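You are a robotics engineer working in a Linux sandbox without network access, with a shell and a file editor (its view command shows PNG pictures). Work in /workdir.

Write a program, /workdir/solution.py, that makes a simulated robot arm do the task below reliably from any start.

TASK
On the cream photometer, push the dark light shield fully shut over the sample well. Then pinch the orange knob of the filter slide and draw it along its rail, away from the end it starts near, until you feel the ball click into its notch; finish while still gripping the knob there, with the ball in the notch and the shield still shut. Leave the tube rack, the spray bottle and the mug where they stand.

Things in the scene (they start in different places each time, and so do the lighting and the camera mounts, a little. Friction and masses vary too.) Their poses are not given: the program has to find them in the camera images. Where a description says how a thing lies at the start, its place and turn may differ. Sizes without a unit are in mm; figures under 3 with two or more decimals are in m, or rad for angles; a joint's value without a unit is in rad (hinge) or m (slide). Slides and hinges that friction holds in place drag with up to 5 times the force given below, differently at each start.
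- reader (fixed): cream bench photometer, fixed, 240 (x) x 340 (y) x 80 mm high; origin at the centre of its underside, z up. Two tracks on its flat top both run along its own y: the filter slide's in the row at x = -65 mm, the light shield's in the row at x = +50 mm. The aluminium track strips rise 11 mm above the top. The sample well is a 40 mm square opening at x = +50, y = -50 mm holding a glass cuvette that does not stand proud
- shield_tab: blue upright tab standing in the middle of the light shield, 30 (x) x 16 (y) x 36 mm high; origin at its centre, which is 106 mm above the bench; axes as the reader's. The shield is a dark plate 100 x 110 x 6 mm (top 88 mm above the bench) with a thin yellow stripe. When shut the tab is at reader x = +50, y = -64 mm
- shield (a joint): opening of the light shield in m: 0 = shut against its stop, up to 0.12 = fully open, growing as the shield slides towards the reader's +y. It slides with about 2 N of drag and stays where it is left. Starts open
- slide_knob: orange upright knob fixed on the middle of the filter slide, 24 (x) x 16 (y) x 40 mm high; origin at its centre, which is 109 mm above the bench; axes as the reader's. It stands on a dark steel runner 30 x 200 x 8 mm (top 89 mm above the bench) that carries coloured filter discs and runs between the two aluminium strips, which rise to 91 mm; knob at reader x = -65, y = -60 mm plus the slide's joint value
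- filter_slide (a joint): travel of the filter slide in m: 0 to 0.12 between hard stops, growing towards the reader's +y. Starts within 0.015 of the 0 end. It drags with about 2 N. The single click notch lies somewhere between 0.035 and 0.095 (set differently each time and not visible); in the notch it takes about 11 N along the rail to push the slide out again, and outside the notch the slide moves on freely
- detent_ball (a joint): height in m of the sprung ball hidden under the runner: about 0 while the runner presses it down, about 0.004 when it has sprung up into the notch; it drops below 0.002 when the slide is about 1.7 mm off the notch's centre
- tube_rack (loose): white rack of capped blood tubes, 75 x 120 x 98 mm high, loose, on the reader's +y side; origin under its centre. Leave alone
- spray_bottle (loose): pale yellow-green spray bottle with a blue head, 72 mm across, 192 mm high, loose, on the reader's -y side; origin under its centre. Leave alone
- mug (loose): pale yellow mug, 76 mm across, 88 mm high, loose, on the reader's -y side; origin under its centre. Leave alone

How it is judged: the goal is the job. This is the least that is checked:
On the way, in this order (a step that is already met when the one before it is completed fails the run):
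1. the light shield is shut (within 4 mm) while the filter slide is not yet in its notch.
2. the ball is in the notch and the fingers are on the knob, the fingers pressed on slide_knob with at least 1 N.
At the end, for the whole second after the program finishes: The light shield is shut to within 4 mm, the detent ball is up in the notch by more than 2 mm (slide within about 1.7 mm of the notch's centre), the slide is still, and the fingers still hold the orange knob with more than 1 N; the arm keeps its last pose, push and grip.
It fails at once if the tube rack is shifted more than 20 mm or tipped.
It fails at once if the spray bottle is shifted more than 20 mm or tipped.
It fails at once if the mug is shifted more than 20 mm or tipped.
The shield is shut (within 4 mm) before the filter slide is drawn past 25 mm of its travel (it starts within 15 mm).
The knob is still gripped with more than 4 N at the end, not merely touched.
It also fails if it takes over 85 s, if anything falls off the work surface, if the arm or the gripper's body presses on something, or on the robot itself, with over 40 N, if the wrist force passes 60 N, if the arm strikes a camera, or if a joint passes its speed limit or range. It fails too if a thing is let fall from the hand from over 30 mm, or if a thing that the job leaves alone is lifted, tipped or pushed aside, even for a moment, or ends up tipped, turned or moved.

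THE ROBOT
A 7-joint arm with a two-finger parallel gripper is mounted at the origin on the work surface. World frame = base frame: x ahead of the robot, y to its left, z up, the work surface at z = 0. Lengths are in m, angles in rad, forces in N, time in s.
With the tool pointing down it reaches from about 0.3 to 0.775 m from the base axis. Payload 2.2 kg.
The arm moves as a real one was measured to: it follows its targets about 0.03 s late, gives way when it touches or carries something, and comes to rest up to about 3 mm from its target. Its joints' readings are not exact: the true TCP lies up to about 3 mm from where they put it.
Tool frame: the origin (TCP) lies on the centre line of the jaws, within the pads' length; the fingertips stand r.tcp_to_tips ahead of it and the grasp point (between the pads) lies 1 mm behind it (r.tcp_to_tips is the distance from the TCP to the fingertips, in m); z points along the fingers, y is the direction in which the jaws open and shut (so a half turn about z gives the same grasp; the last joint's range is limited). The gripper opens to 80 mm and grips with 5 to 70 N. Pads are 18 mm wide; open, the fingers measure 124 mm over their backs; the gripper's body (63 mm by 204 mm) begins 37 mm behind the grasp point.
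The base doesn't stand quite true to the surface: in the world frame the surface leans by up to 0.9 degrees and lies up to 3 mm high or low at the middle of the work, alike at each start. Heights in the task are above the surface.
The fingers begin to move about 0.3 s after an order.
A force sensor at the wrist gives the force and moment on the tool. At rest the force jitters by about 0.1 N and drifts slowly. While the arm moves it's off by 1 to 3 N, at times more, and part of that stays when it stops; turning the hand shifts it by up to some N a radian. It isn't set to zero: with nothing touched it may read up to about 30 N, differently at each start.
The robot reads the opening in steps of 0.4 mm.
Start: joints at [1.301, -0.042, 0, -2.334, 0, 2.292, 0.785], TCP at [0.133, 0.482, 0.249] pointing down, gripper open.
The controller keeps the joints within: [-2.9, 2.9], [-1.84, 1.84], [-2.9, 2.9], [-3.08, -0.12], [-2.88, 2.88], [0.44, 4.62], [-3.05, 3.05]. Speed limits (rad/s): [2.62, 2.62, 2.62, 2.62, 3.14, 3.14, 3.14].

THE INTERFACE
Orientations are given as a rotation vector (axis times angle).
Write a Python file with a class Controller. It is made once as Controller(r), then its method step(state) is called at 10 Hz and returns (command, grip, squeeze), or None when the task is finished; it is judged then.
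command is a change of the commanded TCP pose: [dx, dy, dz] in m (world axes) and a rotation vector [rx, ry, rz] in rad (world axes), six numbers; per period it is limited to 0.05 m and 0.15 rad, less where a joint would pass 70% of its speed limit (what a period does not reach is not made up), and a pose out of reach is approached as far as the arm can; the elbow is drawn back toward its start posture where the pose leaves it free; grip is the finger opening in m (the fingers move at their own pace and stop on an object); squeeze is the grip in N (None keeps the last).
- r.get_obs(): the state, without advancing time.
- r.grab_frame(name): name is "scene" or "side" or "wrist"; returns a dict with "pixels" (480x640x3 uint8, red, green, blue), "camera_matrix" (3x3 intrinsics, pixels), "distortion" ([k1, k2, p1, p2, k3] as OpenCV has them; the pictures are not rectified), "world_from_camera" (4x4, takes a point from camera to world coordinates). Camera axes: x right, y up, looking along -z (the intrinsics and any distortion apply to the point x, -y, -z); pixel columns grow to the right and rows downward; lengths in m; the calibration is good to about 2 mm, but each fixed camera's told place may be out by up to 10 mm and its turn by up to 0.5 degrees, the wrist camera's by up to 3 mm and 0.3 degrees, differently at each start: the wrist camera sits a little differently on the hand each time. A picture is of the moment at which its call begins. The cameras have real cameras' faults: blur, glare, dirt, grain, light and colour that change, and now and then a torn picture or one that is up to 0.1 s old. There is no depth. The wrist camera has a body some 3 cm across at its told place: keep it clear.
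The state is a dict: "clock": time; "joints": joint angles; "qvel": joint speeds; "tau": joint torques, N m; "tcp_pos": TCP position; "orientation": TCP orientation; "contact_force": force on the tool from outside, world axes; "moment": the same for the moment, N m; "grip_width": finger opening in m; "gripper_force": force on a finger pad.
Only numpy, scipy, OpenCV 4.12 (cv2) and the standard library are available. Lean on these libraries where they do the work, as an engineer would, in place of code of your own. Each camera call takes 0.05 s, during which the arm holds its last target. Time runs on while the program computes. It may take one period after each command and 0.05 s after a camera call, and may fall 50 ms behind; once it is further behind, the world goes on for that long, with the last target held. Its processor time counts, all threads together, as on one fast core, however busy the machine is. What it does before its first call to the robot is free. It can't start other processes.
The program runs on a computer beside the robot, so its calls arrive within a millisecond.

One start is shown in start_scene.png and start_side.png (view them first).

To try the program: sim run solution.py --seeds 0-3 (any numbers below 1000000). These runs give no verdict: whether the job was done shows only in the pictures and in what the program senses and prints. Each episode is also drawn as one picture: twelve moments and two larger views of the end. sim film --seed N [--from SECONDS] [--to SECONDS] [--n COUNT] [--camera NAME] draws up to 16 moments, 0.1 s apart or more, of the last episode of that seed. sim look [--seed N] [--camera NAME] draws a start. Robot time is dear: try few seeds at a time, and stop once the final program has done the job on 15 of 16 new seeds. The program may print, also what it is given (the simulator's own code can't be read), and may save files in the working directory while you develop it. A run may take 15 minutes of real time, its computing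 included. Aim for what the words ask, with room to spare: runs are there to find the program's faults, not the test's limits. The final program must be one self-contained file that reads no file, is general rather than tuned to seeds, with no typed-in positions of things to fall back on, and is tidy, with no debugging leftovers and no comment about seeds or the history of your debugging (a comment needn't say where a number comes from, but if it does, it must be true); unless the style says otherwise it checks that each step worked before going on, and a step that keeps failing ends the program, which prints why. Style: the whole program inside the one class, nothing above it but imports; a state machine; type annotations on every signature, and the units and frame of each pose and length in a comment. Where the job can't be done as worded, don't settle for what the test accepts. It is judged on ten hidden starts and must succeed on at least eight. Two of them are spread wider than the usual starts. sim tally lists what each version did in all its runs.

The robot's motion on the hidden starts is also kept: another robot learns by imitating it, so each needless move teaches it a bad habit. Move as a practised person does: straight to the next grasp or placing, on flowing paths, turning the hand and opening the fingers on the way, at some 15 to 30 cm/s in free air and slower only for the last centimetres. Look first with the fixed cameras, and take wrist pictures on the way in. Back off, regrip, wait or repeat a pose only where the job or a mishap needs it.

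View /workdir/start_scene.png

View /workdir/start_side.png

```bash
cd /workdir; ls -la; sim --help; sim run --help; sim look --help; nproc; python3 -c "import cv2,scipy;print(cv2.__version__)"
```

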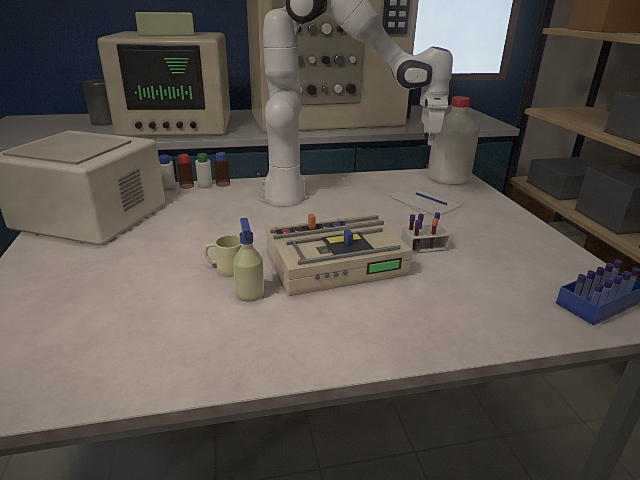

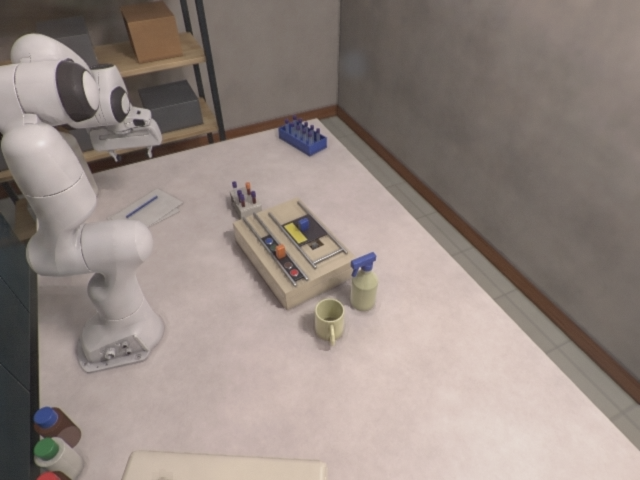

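```text
total 760
drwxr-xr-x  3 agent agent   4096 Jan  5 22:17 .
drwxr-xr-x 23 root  root    4096 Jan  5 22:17 ..
drwxr-xr-x  2 agent agent   4096 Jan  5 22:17 pics
-rw-r--r--  1 agent agent 427923 Jan  1  1970 start_scene.png
-rw-r--r--  1 agent agent 332556 Jan  1  1970 start_side.png
usage: sim [-h] {run,look,film,tally} ...

positional arguments:
  {run,look,film,tally}

options:
  -h, --help            show this help message and exit
usage: sim run [-h] [--seeds SEEDS] [--film] program

positional arguments:
  program

options:
  -h, --help     show this help message and exit
  --seeds SEEDS
  --film
usage: sim look [-h] [--seed SEED] [--camera CAMERA]

options:
  -h, --help       show this help message and exit
  --seed SEED
  --camera CAMERA
4
4.12.0
```

```bash
cd /workdir; mkdir -p data; cat > probe.py <<'E'
import numpy as np, pickle, time, os
class Controller:
    def __init__(s,r):
        s.r=r
    def step(s,st):
        f={n:s.r.grab_frame(n) for n in ("scene","side","wrist")}
        np.set_printoptions(precision=3,suppress=True)
        tag="%05d"%(int(abs(f['scene']['world_from_camera'][0,3])*1e7)%100000)
        print(tag, s.r.tcp_to_tips, st)
        for n in f: print(n,f[n]['camera_matrix'],f[n]['distortion'],f[n]['world_from_camera'])
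        pickle.dump((st,f),open("data/s_%s.pkl"%tag,"wb"))
        return None
E
sed -i "s/f\['scene'\]\['world_from_camera'\]\[0,3\]/f['scene']['world_from_camera'][0][3]/" probe.py
time sim run probe.py --seeds 0-0; ls data pics
```

```text
seed 0: ran (1.45 s)
  peaks (forces smoothed over 0.04 s; joint_speed as a share of its limit): {'wrist_N': 0.03, 'joint_speed': 0.0}
  printed:
    84888 0.008 {'clock': 0.0, 'joints': array([ 1.301, -0.043,  0.   , -2.337,  0.   ,  2.292,  0.785]), 'qvel': array([-0.002, -0.002, -0.002,  0.   ,  0.001,  0.003,  0.   ]), 'tau': array([ -0.06 , -26.821,  -0.099,  21.885,   0.472,   2.62 ,   0.084]), 'tcp_pos': array([0.133, 0.481, 0.249]), 'orientation': array([ 2.499,  1.902, -0.002]), 'contact_force': array([ 2.398,  4.598, -7.7  ]), 'moment': array([ 0.116, -0.147, -0.055]), 'gripper_force': 0.0, 'grip_width': 0.08058}
    scene [[460.82   0.   319.5 ]
     [  0.   460.82 239.5 ]
     [  0.     0.     1.  ]] [-0.  0.  0.  0.  0.] [[ 0.217 -0.482  0.849  1.578]
     [ 0.976  0.112 -0.186 -0.195]
     [-0.005  0.869  0.494  0.691]
     [ 0.     0.     0.     1.   ]]
    side [[433.78   0.   318.95]
     [  0.   433.28 238.38]
     [  0.     0.     1.  ]] [-0.055  0.061  0.     0.001 -0.021] [[ 0.897  0.315 -0.309  0.159]
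     [-0.442  0.641 -0.628 -0.791]
     [ 0.     0.7    0.714  1.005]
     [ 0.     0.     0.     1.   ]]
    wrist [[388.57   0.   314.81]
     [  0.   388.52 244.15]
     [  0.     0.     1.  ]] [-0.05   0.052 -0.     0.001 -0.015] [[ 0.964  0.253  0.083  0.158]
     [-0.266  0.917  0.296  0.542]
     [-0.001 -0.307  0.952  0.332]
     [ 0.     0.     0.     1.   ]]
1 run
data:
s_84888.pkl

pics:

real	0m4.212s
user	0m0.030s
sys	0m0.009s
```

```bash
cd /workdir; sed -i '/for n in f: print/d; s/print(tag, s.r.tcp_to_tips, st)/print(tag)/' probe.py; sim run probe.py --seeds 1-11 | grep -v peaks | tr '\n' ' '; ls . data pics
cat > mont.py <<'E'
import pickle,glob,cv2,numpy as np
fs=sorted(glob.glob('data/s_*.pkl'))
for n,(y0,y1,x0,x1) in (('scene',(140,380,160,520)),('side',(130,370,130,490))):
    ims=[cv2.resize(pickle.load(open(f,'rb'))[1][n]['pixels'][y0:y1,x0:x1,::-1],None,fx=1.5,fy=1.5,interpolation=cv2.INTER_CUBIC) for f in fs[:12]]
    cv2.imwrite(f'm_{n}.png',np.vstack([np.hstack(ims[i:i+3]) for i in range(0,12,3)]))
E
python3 mont.py
```

View /workdir/m_scene.png

View /workdir/m_side.png

```text
seed 1: ran (1.45 s)   printed:     26856 seed 2: ran (1.45 s)   printed:     63730 seed 3: ran (1.45 s)   printed:     69112 seed 4: ran (1.45 s)   printed:     40779 seed 5: ran (1.45 s)   printed:     66068 seed 6: ran (1.45 s)   printed:     10305 seed 7: ran (1.45 s)   printed:     13454 seed 8: ran (1.45 s)   printed:     37692 seed 9: ran (1.45 s)   printed:     33597 seed 10: ran (1.45 s)   printed:     14602 seed 11: ran (1.45 s)   printed:     23557 11 run .:
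data
pics
probe.py
start_scene.png
start_side.png

data:
s_10305.pkl
s_13454.pkl
s_14602.pkl
s_23557.pkl
s_26856.pkl
s_33597.pkl
s_37692.pkl
s_40779.pkl
s_63730.pkl
s_66068.pkl
s_69112.pkl
s_84888.pkl

pics:
```

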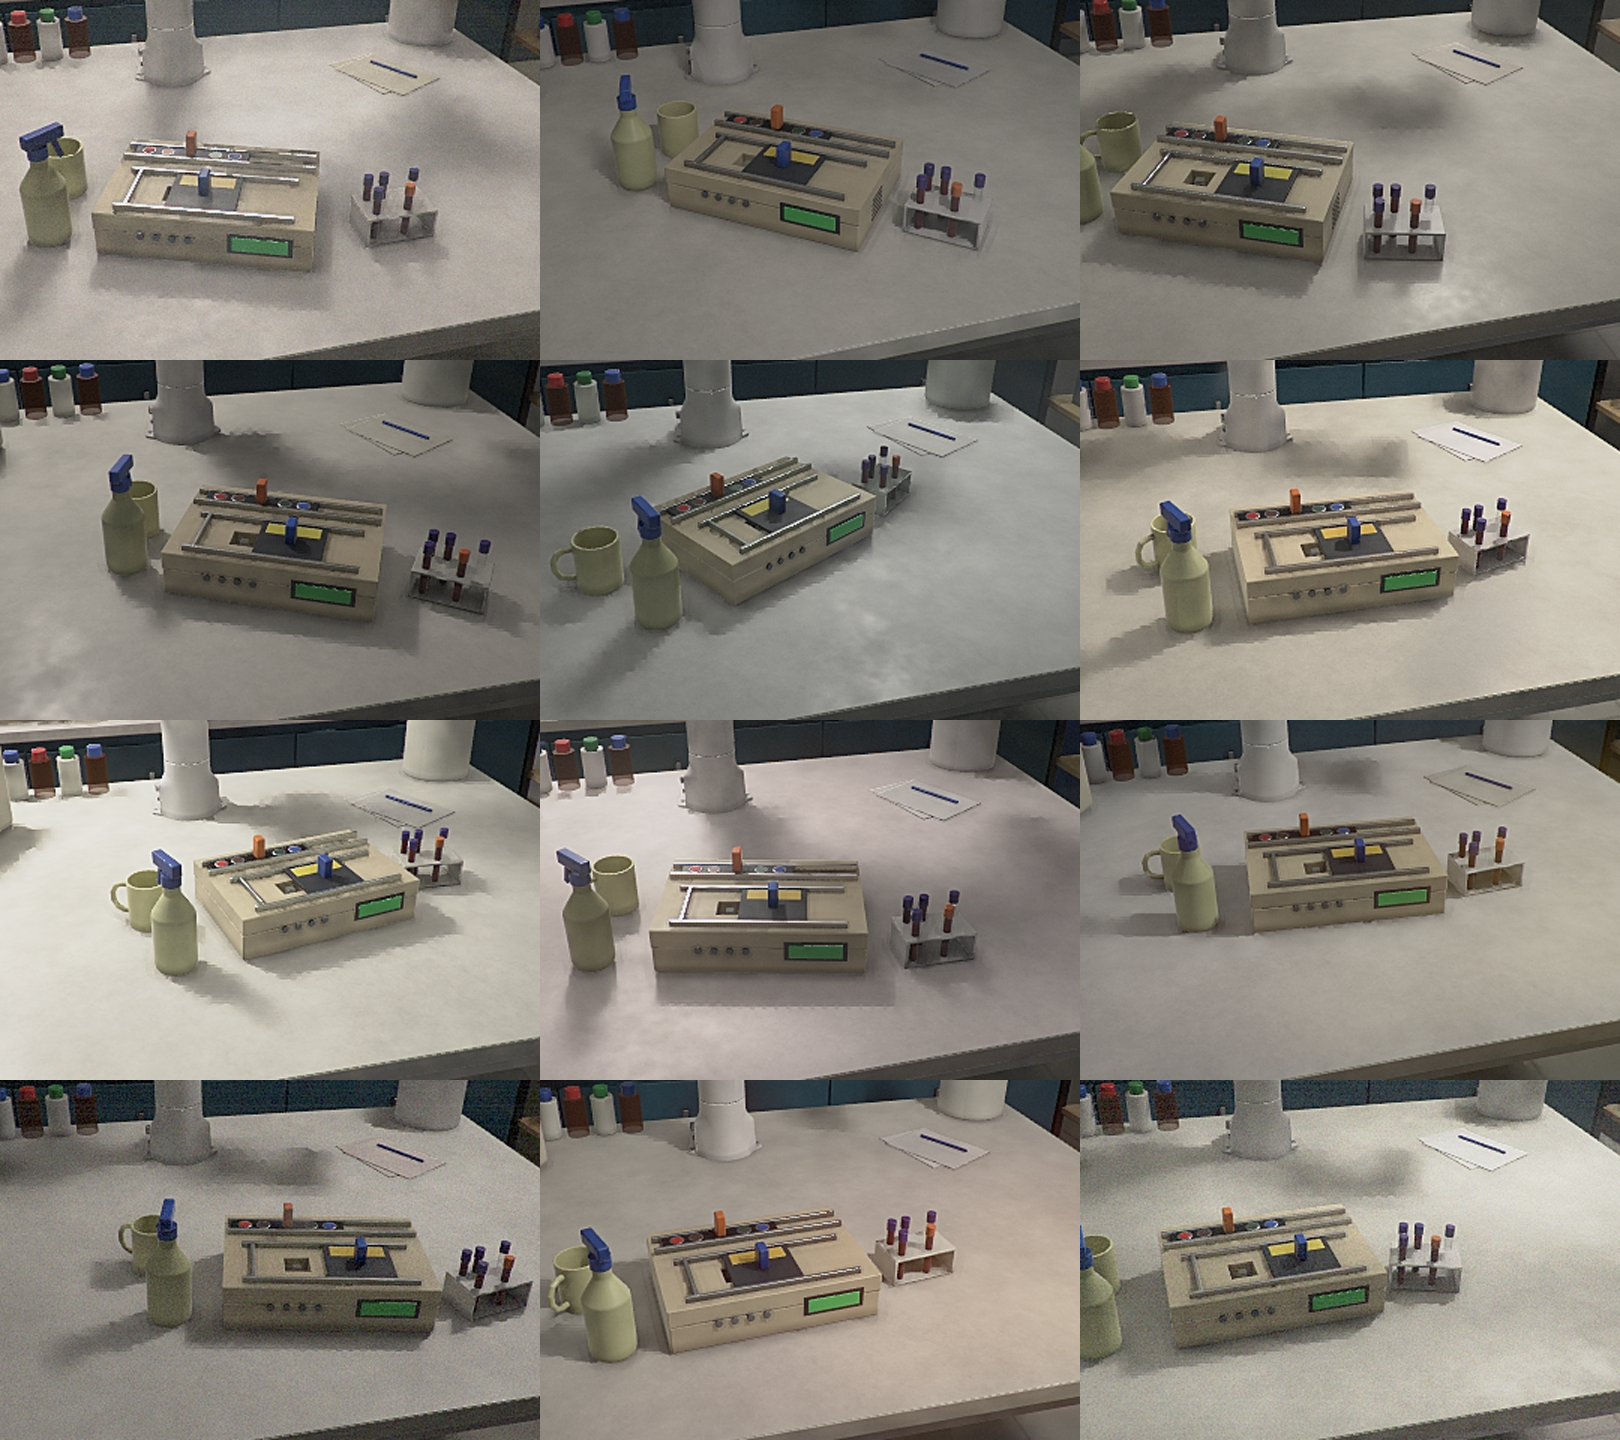

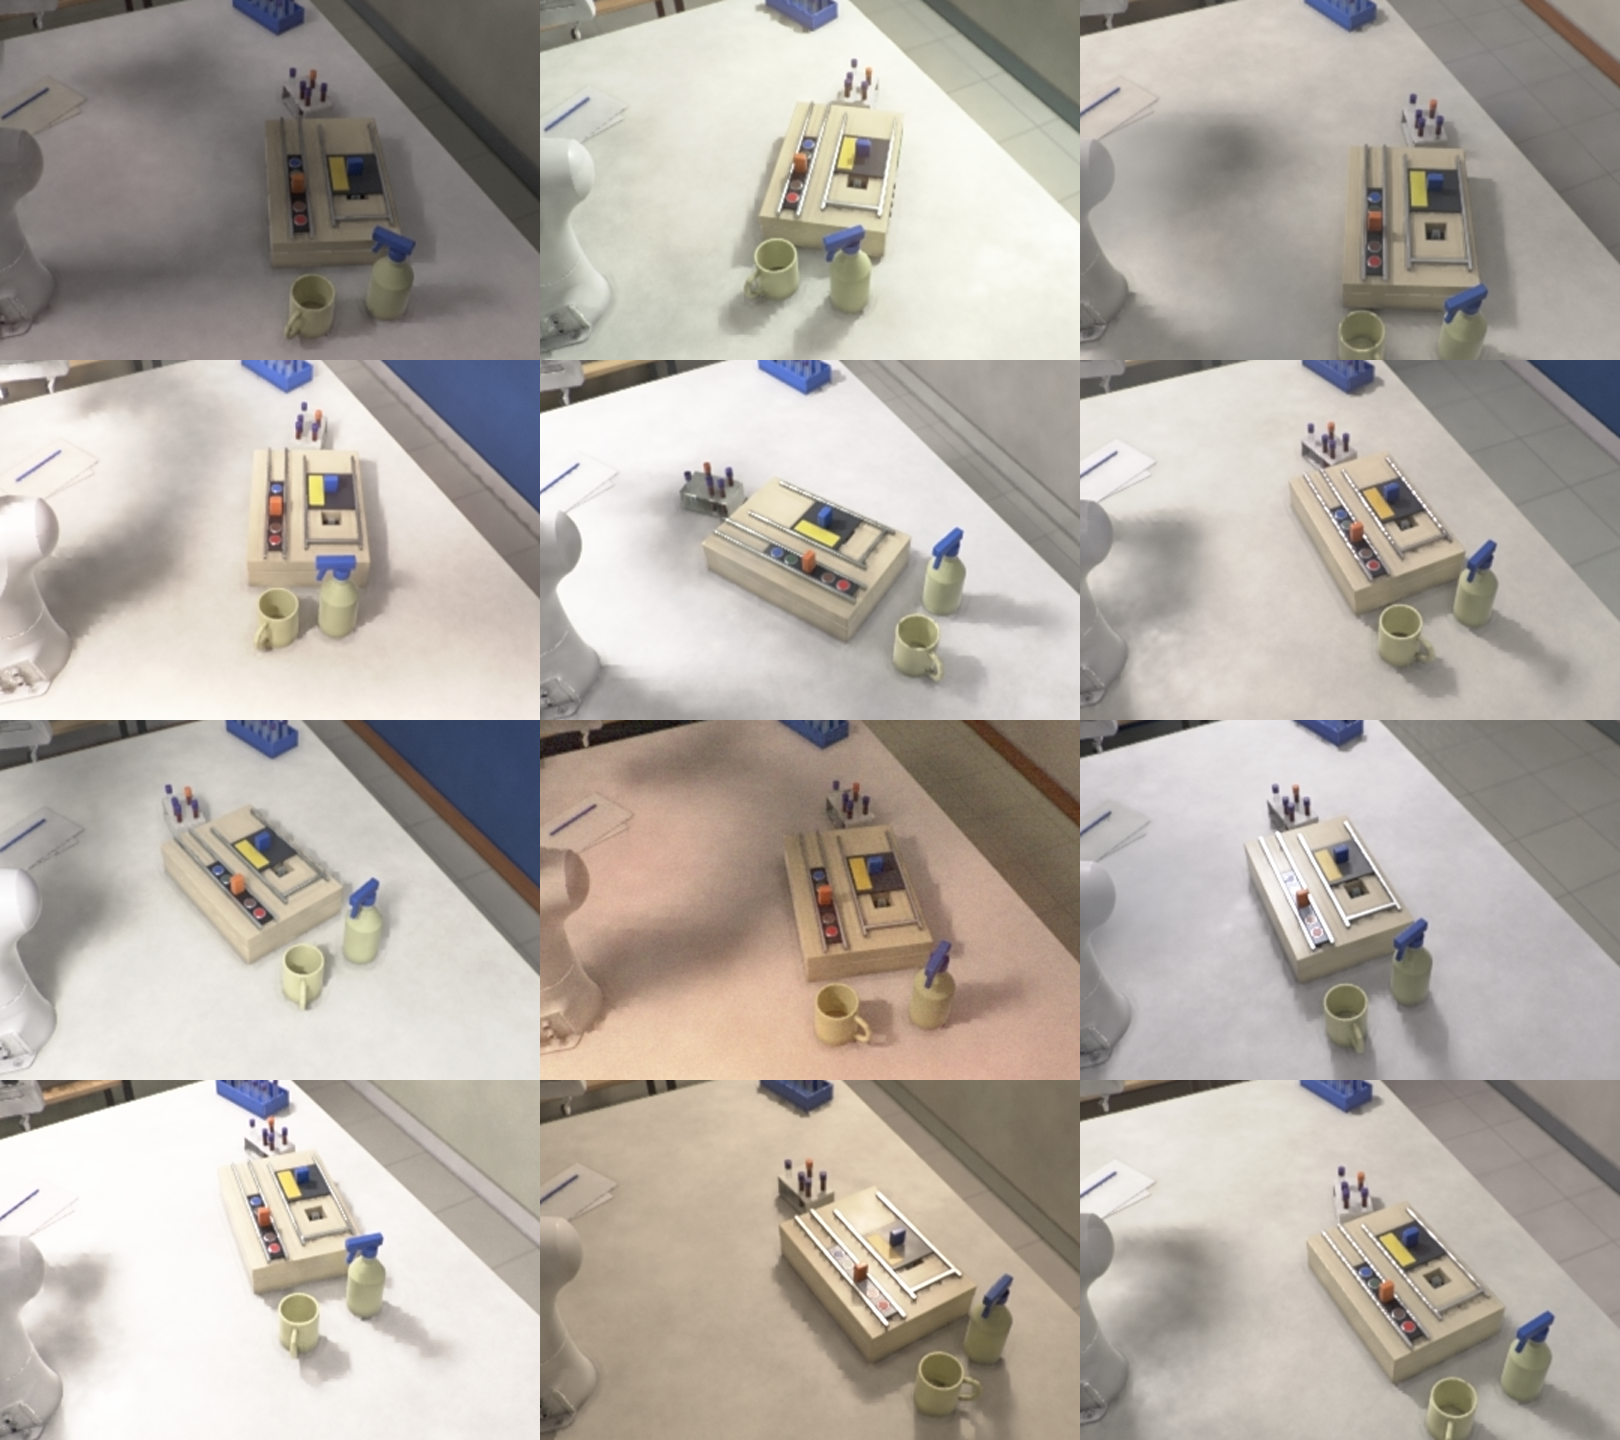

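```bash
cd /workdir; cat > col.py <<'E'
import pickle,glob,cv2,numpy as np
np.set_printoptions(precision=3,suppress=True,linewidth=200)
def plane(f,uv,z):
    n=cv2.undistortPoints(np.float64(uv).reshape(-1,1,2),np.array(f['camera_matrix']),np.array(f['distortion'])).reshape(-1,2)
    T=np.array(f['world_from_camera']);d=np.c_[n[:,0],-n[:,1],-np.ones(len(n))]@T[:3,:3].T
    return (T[:3,3]+d*((z-T[2,3])/d[:,2:]))[0]
for fn in sorted(glob.glob('data/s_*.pkl')):
    st,F=pickle.load(open(fn,'rb'));print(fn)
    for n in ('scene','side'):
        f=F[n];im=cv2.GaussianBlur(f['pixels'],(0,0),0.8).astype(np.float32)
        w=np.median(im[180:400:4,120:480:4].reshape(-1,3),0);hsv=cv2.cvtColor(im/w,cv2.COLOR_RGB2HSV)
        for nm,lo,hi,z in(('o',(8,.45,.15),(34,1,9),.109),('b',(200,.35,.08),(250,1,9),.106)):
            m=cv2.inRange(hsv,lo,hi);k,L,S,C=cv2.connectedComponentsWithStats(m)
            o=[]
            for i in range(1,k):
                p=plane(f,C[i],z)
                if S[i,4]>25 and .3<p[0]<.8 and abs(p[1])<.2:o.append(f"{p[:2]} a{S[i,4]} {np.median(hsv[L==i],0).round(2)}")
            print('  ',n,nm,' | '.join(o))
E
python3 col.py
```

```text
data/s_10305.pkl
   scene o 
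   scene b 
   side o [ 0.552 -0.042] a87 [22.32  0.56  0.6 ]
   side b [ 0.68 -0.04] a122 [224.22   0.55   0.48]
data/s_13454.pkl
   scene o [0.48  0.033] a96 [20.38  0.57  0.91]
   scene b [0.612 0.012] a145 [225.74   0.58   0.75] | [0.756 0.191] a26 [247.9    0.38   0.75]
   side o [0.48 0.03] a54 [20.59  0.52  0.67]
   side b [ 0.468 -0.169] a188 [230.52   0.43   0.8 ]
data/s_14602.pkl
   scene o [ 0.523 -0.121] a76 [16.33  0.53  0.68]
   scene b [ 0.67  -0.081] a108 [227.29   0.48   0.47]
   side o [ 0.517 -0.112] a41 [15.92  0.49  0.73]
   side b [ 0.667 -0.072] a103 [225.     0.47   0.65]
data/s_23557.pkl
   scene o [0.529 0.063] a78 [17.    0.57  0.59]
   scene b [ 0.402 -0.174] a233 [228.01   0.48   0.58] | [0.665 0.08 ] a115 [226.19   0.6    0.48]
   side o [0.533 0.075] a87 [16.7   0.52  0.89]
   side b [0.671 0.094] a98 [229.38   0.51   0.81] | [ 0.575 -0.111] a283 [228.42   0.55   0.83]
data/s_26856.pkl
   scene o [ 0.492 -0.061] a81 [18.39  0.51  0.6 ]
   scene b [0.575 0.028] a107 [224.8    0.41   0.48] | [ 0.583 -0.19 ] a314 [225.15   0.5    0.56]
   side o [ 0.478 -0.068] a60 [19.83  0.52  0.78]
   side b [0.561 0.022] a107 [222.91   0.49   0.71] | [ 0.725 -0.157] a221 [223.99   0.52   0.82]
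data/s_33597.pkl
   scene o [0.54  0.001] a76 [18.74  0.58  0.67]
   scene b [0.655 0.077] a96 [228.17   0.53   0.48]
   side o [0.532 0.004] a26 [15.18  0.47  0.69]
   side b [0.647 0.08 ] a77 [229.89   0.44   0.57] | [ 0.718 -0.15 ] a178 [227.24   0.48   0.71]
data/s_37692.pkl
   scene o [0.508 0.062] a82 [21.66  0.55  0.69]
   scene b [ 0.541 -0.111] a189 [230.44   0.39   0.71] | [0.607 0.153] a114 [227.44   0.49   0.58]
   side o [0.472 0.049] a71 [20.51  0.53  0.9 ]
   side b [0.572 0.145] a105 [226.55   0.5    0.6 ] | [ 0.684 -0.084] a207 [227.24   0.49   0.72]
data/s_40779.pkl
   scene o [ 0.503 -0.027] a33 [15.77  0.48  0.74]
   scene b [0.634 0.011] a71 [226.14   0.43   0.5 ]
   side o [ 0.513 -0.036] a78 [19.1   0.55  0.7 ]
   side b [0.645 0.007] a103 [226.48   0.52   0.58]
data/s_63730.pkl
   scene o [0.45  0.014] a84 [21.34  0.59  0.67]
   scene b [0.546 0.095] a37 [236.4    0.43   0.73]
   side o [0.444 0.016] a27 [19.88  0.52  0.59]
   side b [0.565 0.093] a52 [228.39   0.49   0.37] | [ 0.584 -0.156] a205 [227.65   0.45   0.58]
data/s_66068.pkl
   scene o 
   scene b [ 0.529 -0.102] a236 [228.22   0.54   0.6 ] | [0.695 0.19 ] a106 [227.69   0.55   0.48]
   side o [0.551 0.112] a55 [16.04  0.55  0.64]
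   side b [0.69  0.198] a73 [224.21   0.55   0.45] | [ 0.69 -0.05] a230 [226.94   0.5    0.59]
data/s_69112.pkl
   scene o [ 0.582 -0.091] a88 [19.35  0.57  0.93] | [0.781 0.196] a40 [14.81  0.51  0.61]
   scene b [ 0.691 -0.039] a87 [236.79   0.5    0.71]
   side o [ 0.568 -0.099] a31 [20.36  0.53  0.58]
   side b 
data/s_84888.pkl
   scene o [ 0.509 -0.125] a66 [20.61  0.53  0.73]
   scene b [ 0.624 -0.016] a87 [227.     0.49   0.45]
   side o [ 0.53  -0.132] a73 [20.46  0.53  0.73]
   side b [ 0.64  -0.022] a102 [229.13   0.48   0.63]
```

```bash
cd /workdir; cat > vis.py <<'E'
import cv2, numpy as np
def plane(f,uv,z):
    n=cv2.undistortPoints(np.float64(uv).reshape(-1,1,2),np.array(f['camera_matrix']),np.array(f['distortion'])).reshape(-1,2)
    T=np.array(f['world_from_camera']);d=np.c_[n[:,0],-n[:,1],-np.ones(len(n))]@T[:3,:3].T
    return (T[:3,3]+d*((z-T[2,3])/d[:,2:]))
def project(f,P):
    T=np.array(f['world_from_camera']);c=(np.reshape(P,(-1,3))-T[:3,3])@T[:3,:3]*[1,-1,-1]
    return cv2.projectPoints(c,np.zeros(3),np.zeros(3),np.array(f['camera_matrix']),np.array(f['distortion']))[0].reshape(-1,2)
def blobs(f):
    im=cv2.GaussianBlur(f['pixels'],(0,0),0.8).astype(np.float32)
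    w=np.median(im[180:400:4,120:480:4].reshape(-1,3),0);hsv=cv2.cvtColor(im/w,cv2.COLOR_RGB2HSV)
    out=[]
    for lo,hi,z in(((6,.33,.15),(30,1,9),.109),((200,.25,.08),(250,1,9),.106)):
        m=cv2.inRange(hsv,lo,hi);k,L,S,C=cv2.connectedComponentsWithStats(m)
        out.append([(plane(f,C[i],z)[0],S[i,4]) for i in range(1,k) if 30<S[i,4]<260])
    return out
def yaw(f,c):
    g=cv2.cvtColor(f['pixels'],cv2.COLOR_RGB2GRAY)
    L=cv2.createLineSegmentDetector().detect(g)[0].reshape(-1,2)
    P=plane(f,L,.085).reshape(-1,2,3);d=P[:,1]-P[:,0];l=np.linalg.norm(d,axis=1)
    ok=(np.linalg.norm(P.mean(1)-c,axis=1)<.2)&(l>.04)
    a=np.arctan2(d[ok,1],d[ok,0]);w=l[ok]**2
    D=(a[None]-a[:,None]+np.pi/4)%(np.pi/2)-np.pi/4
    W=w*(abs(D)<.04);i=W.sum(1).argmax()
    return (a[i]+np.average(D[i],weights=W[i])+np.pi/4)%(np.pi/2)-np.pi/4, np.sqrt(W[i]).sum()
def coarse(F):
    A,B=blobs(F['scene']),blobs(F['side'])
    c=[[((.3*p+.7*q),np.linalg.norm(p-q),a,b) for p,a in A[k] for q,b in B[k] if np.linalg.norm(p-q)<.05] for k in (0,1)]
    pr=[(k,t) for k in c[0] for t in c[1] if .1<np.linalg.norm(k[0]-t[0])<.18]
    pr.sort(key=lambda p:-sum(p[0][2:])-sum(p[1][2:]))
    return pr
if __name__=='__main__':
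    import glob,pickle,time
    np.set_printoptions(precision=3,suppress=True,linewidth=200,legacy='1.25')
    for fn in sorted(glob.glob('data/s_*.pkl')):
        st,F=pickle.load(open(fn,'rb'));t0=time.process_time();pr=coarse(F);print(fn,len(pr),pr[0])
        c=(pr[0][0][0]+pr[0][1][0])/2
        print('    ',[np.array(yaw(F[n],c))*[57.3,1] for n in('scene','side')],time.process_time()-t0)
E
python3 vis.py
cat vis.py | sed '/^if __name__/,$d' > exp1.py; cat >> exp1.py <<'E'
import pickle
from scipy.spatial.transform import Rotation as R
cv2.setNumThreads(1)
class Controller:
    def __init__(s,r):
        s.r=r;s.g=s.run();s.log=[];s.fr=[];s.ph=''
    def step(s,st):
        s.st=st
        try: c=next(s.g)
        except StopIteration:
            pickle.dump((s.log,s.fr,s.info),open('data/e_%s.pkl'%s.tag,'wb'));print(s.tag);return None
        return c
    def go(s,p,rot=None):
        s.log.append((s.ph,s.p.copy(),s.st))
        rot=s.R if rot is None else rot
        c=np.r_[p-s.p,(rot*s.R.inv()).as_rotvec()];s.p=p;s.R=rot
        return c,s.w,40
    def bez(s,pts,n,rot=None,pic=0):
        P=np.array([s.p]+pts);R0=s.R;dr=np.zeros(3) if rot is None else (rot*R0.inv()).as_rotvec()
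        for i in range(1,n+1):
            u=i/n;u=u*u*(3-2*u);Q=P
            while len(Q)>1:Q=Q[:-1]*(1-u)+Q[1:]*u
            if pic and i%pic==0:s.fr.append((s.ph,s.st,s.r.grab_frame('wrist')))
            yield s.go(Q[0],R.from_rotvec(dr*u)*R0)
    def run(s):
        F={n:s.r.grab_frame(n) for n in('scene','side')}
        s.tag="%05d"%(int(abs(F['scene']['world_from_camera'][0][3])*1e7)%100000)
        k,t=[x[0] for x in coarse(F)[0]];a=np.mean([yaw(F[n],(k+t)/2)[0] for n in F])
        s.info=(k,t,a,F)
        X=np.array([np.cos(a),np.sin(a),0]);Y=np.array([-np.sin(a),np.cos(a),0]);Z=np.array([0,0,1.])
        s.p=np.array(s.st['tcp_pos']);s.R=R.from_rotvec(s.st['orientation']);s.w=0.004
        g=t+.04*Y+.006*Z
        s.ph='app';yield from s.bez([g+.13*Z+.05*Y,g+.1*Z,g],30,R.from_matrix(np.c_[Y,X,-Z]),2)
        s.ph='push';f0=s.st['contact_force']
        for i in range(80):
            if (s.st['contact_force']-f0)@Y>20:break
            yield s.go(s.p-.003*Y)
        s.w=.06;g=k+.006*Z
        s.ph='tr';yield from s.bez([s.p+.02*Y+.06*Z,g+.05*Z],10,None,2)
        s.ph='down';yield from s.bez([g],8,None,2)
        s.w=0;s.ph='grip'
        for i in range(12):yield s.go(s.p)
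        s.ph='draw';f0=s.st['contact_force']
        for i in range(70):
            if abs((s.st['contact_force']-f0)@Y)>35:break
            yield s.go(s.p+.0015*Y)
        s.ph='back'
        for i in range(60):
            if abs((s.st['contact_force']-f0)@Y)>40:break
            yield s.go(s.p-.0015*Y)
E
sim run exp1.py --seeds 0-2
```

```text
seed 0: ran (26.8 s)
  peaks (forces smoothed over 0.04 s; joint_speed as a share of its limit): {'wrist_N': 43.16, 'joint_speed': 0.43}
  printed:
    84888
seed 1: ran (24.3 s)
  peaks (forces smoothed over 0.04 s; joint_speed as a share of its limit): {'wrist_N': 26.04, 'joint_speed': 0.43}
  printed:
    26856
seed 2: ran (26.3 s)
  peaks (forces smoothed over 0.04 s; joint_speed as a share of its limit): {'wrist_N': 31.69, 'joint_speed': 0.33}
  printed:
    63730
seed 0 drawn, picture: /workdir/pics/film_15_0.png
seed 1 drawn, picture: /workdir/pics/film_15_1.png
seed 2 drawn, picture: /workdir/pics/film_15_2.png
3 run
Traceback (most recent call last):
  File "/workdir/vis.py", line 36, in <module>
    st,F=pickle.load(open(fn,'rb'));t0=time.process_time();pr=coarse(F);print(fn,len(pr),pr[0])
                                                                                         ~~^^^
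IndexError: list index out of range
```

View /workdir/pics/film_15_0.png

```bash
cd /workdir; python3 -c "import matplotlib;print('mpl')"; cat > pl.py <<'E'
import pickle,sys,numpy as np,cv2
def plot(series,title,W=800,H=330):
    im=np.full((H,W,3),255,np.uint8)
    xs=np.concatenate([s[0] for s in series]);ys=np.concatenate([s[1] for s in series])
    x0,x1,y0,y1=xs.min()-1,xs.max()+1,ys.min()-1,ys.max()+1
    m=lambda x,y:(int(35+(x-x0)/(x1-x0)*(W-40)),int(H-20-(y-y0)/(y1-y0)*(H-35)))
    sx=10 if x1-x0>50 else 2
    for x in range(int(x0//sx+1)*sx,int(x1),sx):cv2.line(im,m(x,y0),m(x,y1),(225,)*3);cv2.putText(im,str(x),(m(x,y0)[0]-8,H-5),0,.35,0)
    for y in range(int(y0//5+1)*5,int(y1)+1,5):cv2.line(im,m(x0,y),m(x1,y),(225,)*3);cv2.putText(im,str(y),(2,m(x0,y)[1]),0,.35,0)
    for x,y,c in series:
        P=[m(a,b) for a,b in zip(x,y)]
        if P:cv2.polylines(im,[np.int32(P)],False,c,1,cv2.LINE_AA)
        for p in P:cv2.circle(im,p,2,c,-1)
    cv2.putText(im,title,(50,14),0,.5,0);return im
if __name__=='__main__':
  rows=[]
  for tag in sys.argv[1:]:
    log,fr,(k,t,a,F)=pickle.load(open(f'data/e_{tag}.pkl','rb'));Y=np.array([-np.sin(a),np.cos(a),0]);X=np.array([np.cos(a),np.sin(a),0])
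    r=[]
    for ph,o in((('push',),t),(('grip','draw','back'),k)):
        L=[l for l in log if l[0] in ph];P=np.array([l[2]['tcp_pos'] for l in L]);C=np.array([l[1] for l in L]);f=np.array([l[2]['contact_force'] for l in L]);f-=f[0]
        y=(P-o)@Y*1e3
        r.append(plot([(y,-f@Y,(0,0,255)),(y,(C-P)@Y*1e3,(255,0,0)),(y,f@X,(0,160,0)),(y,f[:,2],(150,150,150))],tag+' red F, blue lag, green Fx, grey Fz'))
    rows.append(np.hstack(r))
  cv2.imwrite('p.png',np.vstack(rows))
  ims=[cv2.resize(f[2]['pixels'][...,::-1],(400,300)) for f in fr[4:24]]
  cv2.imwrite('w.png',np.vstack([np.hstack(ims[i:i+4]) for i in range(0,20,4)]))
E
python3 pl.py 84888 26856 63730
```

View /workdir/p.png

View /workdir/w.png

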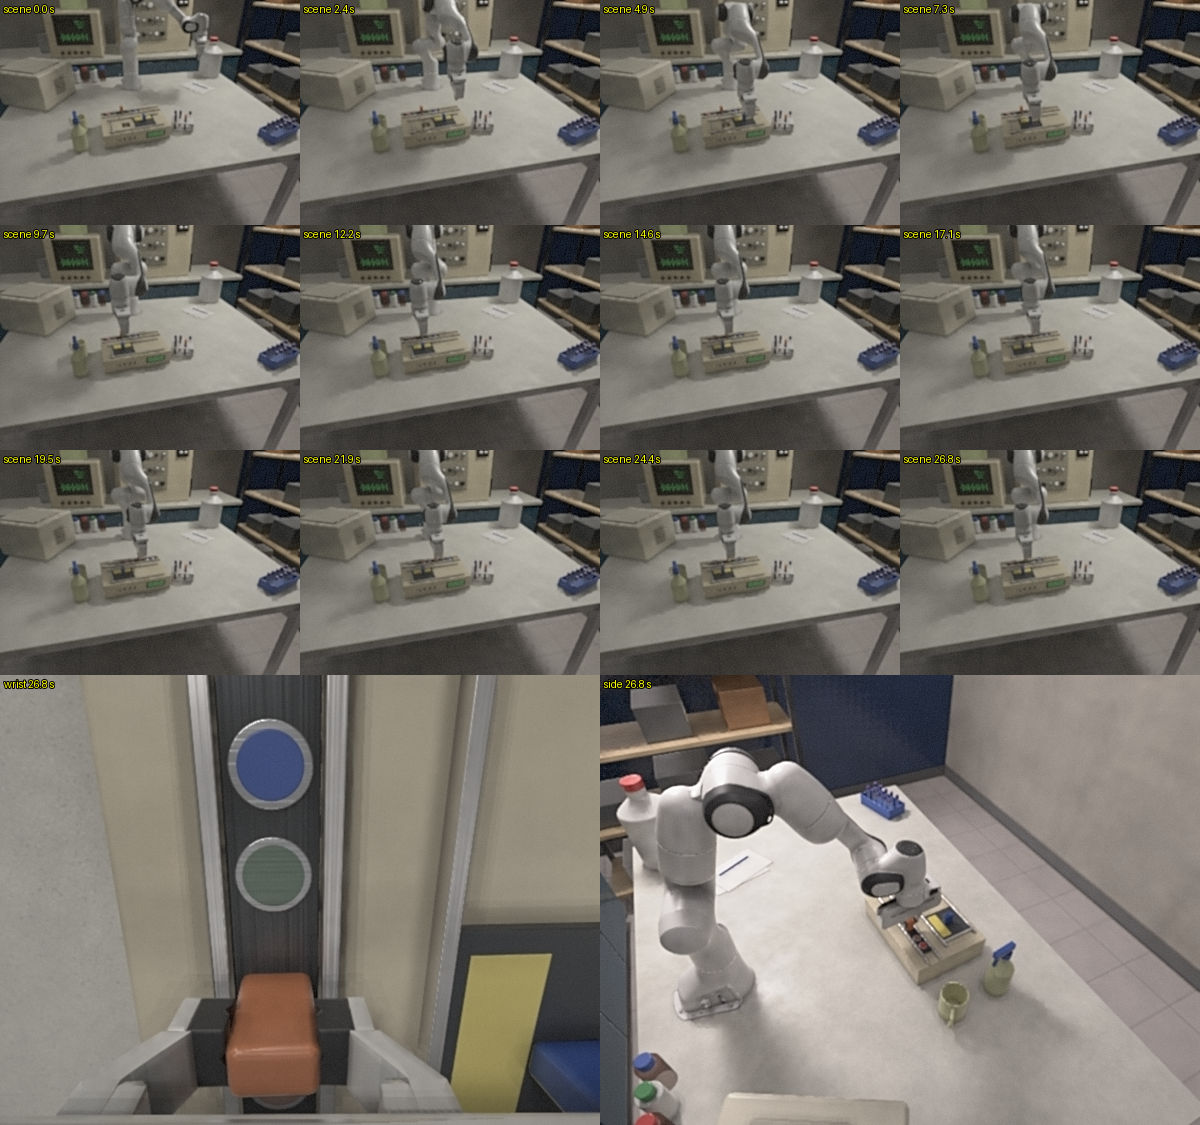

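```text
Traceback (most recent call last):
  File "<string>", line 1, in <module>
    import matplotlib;print('mpl')
    ^^^^^^^^^^^^^^^^^
ModuleNotFoundError: No module named 'matplotlib'
```

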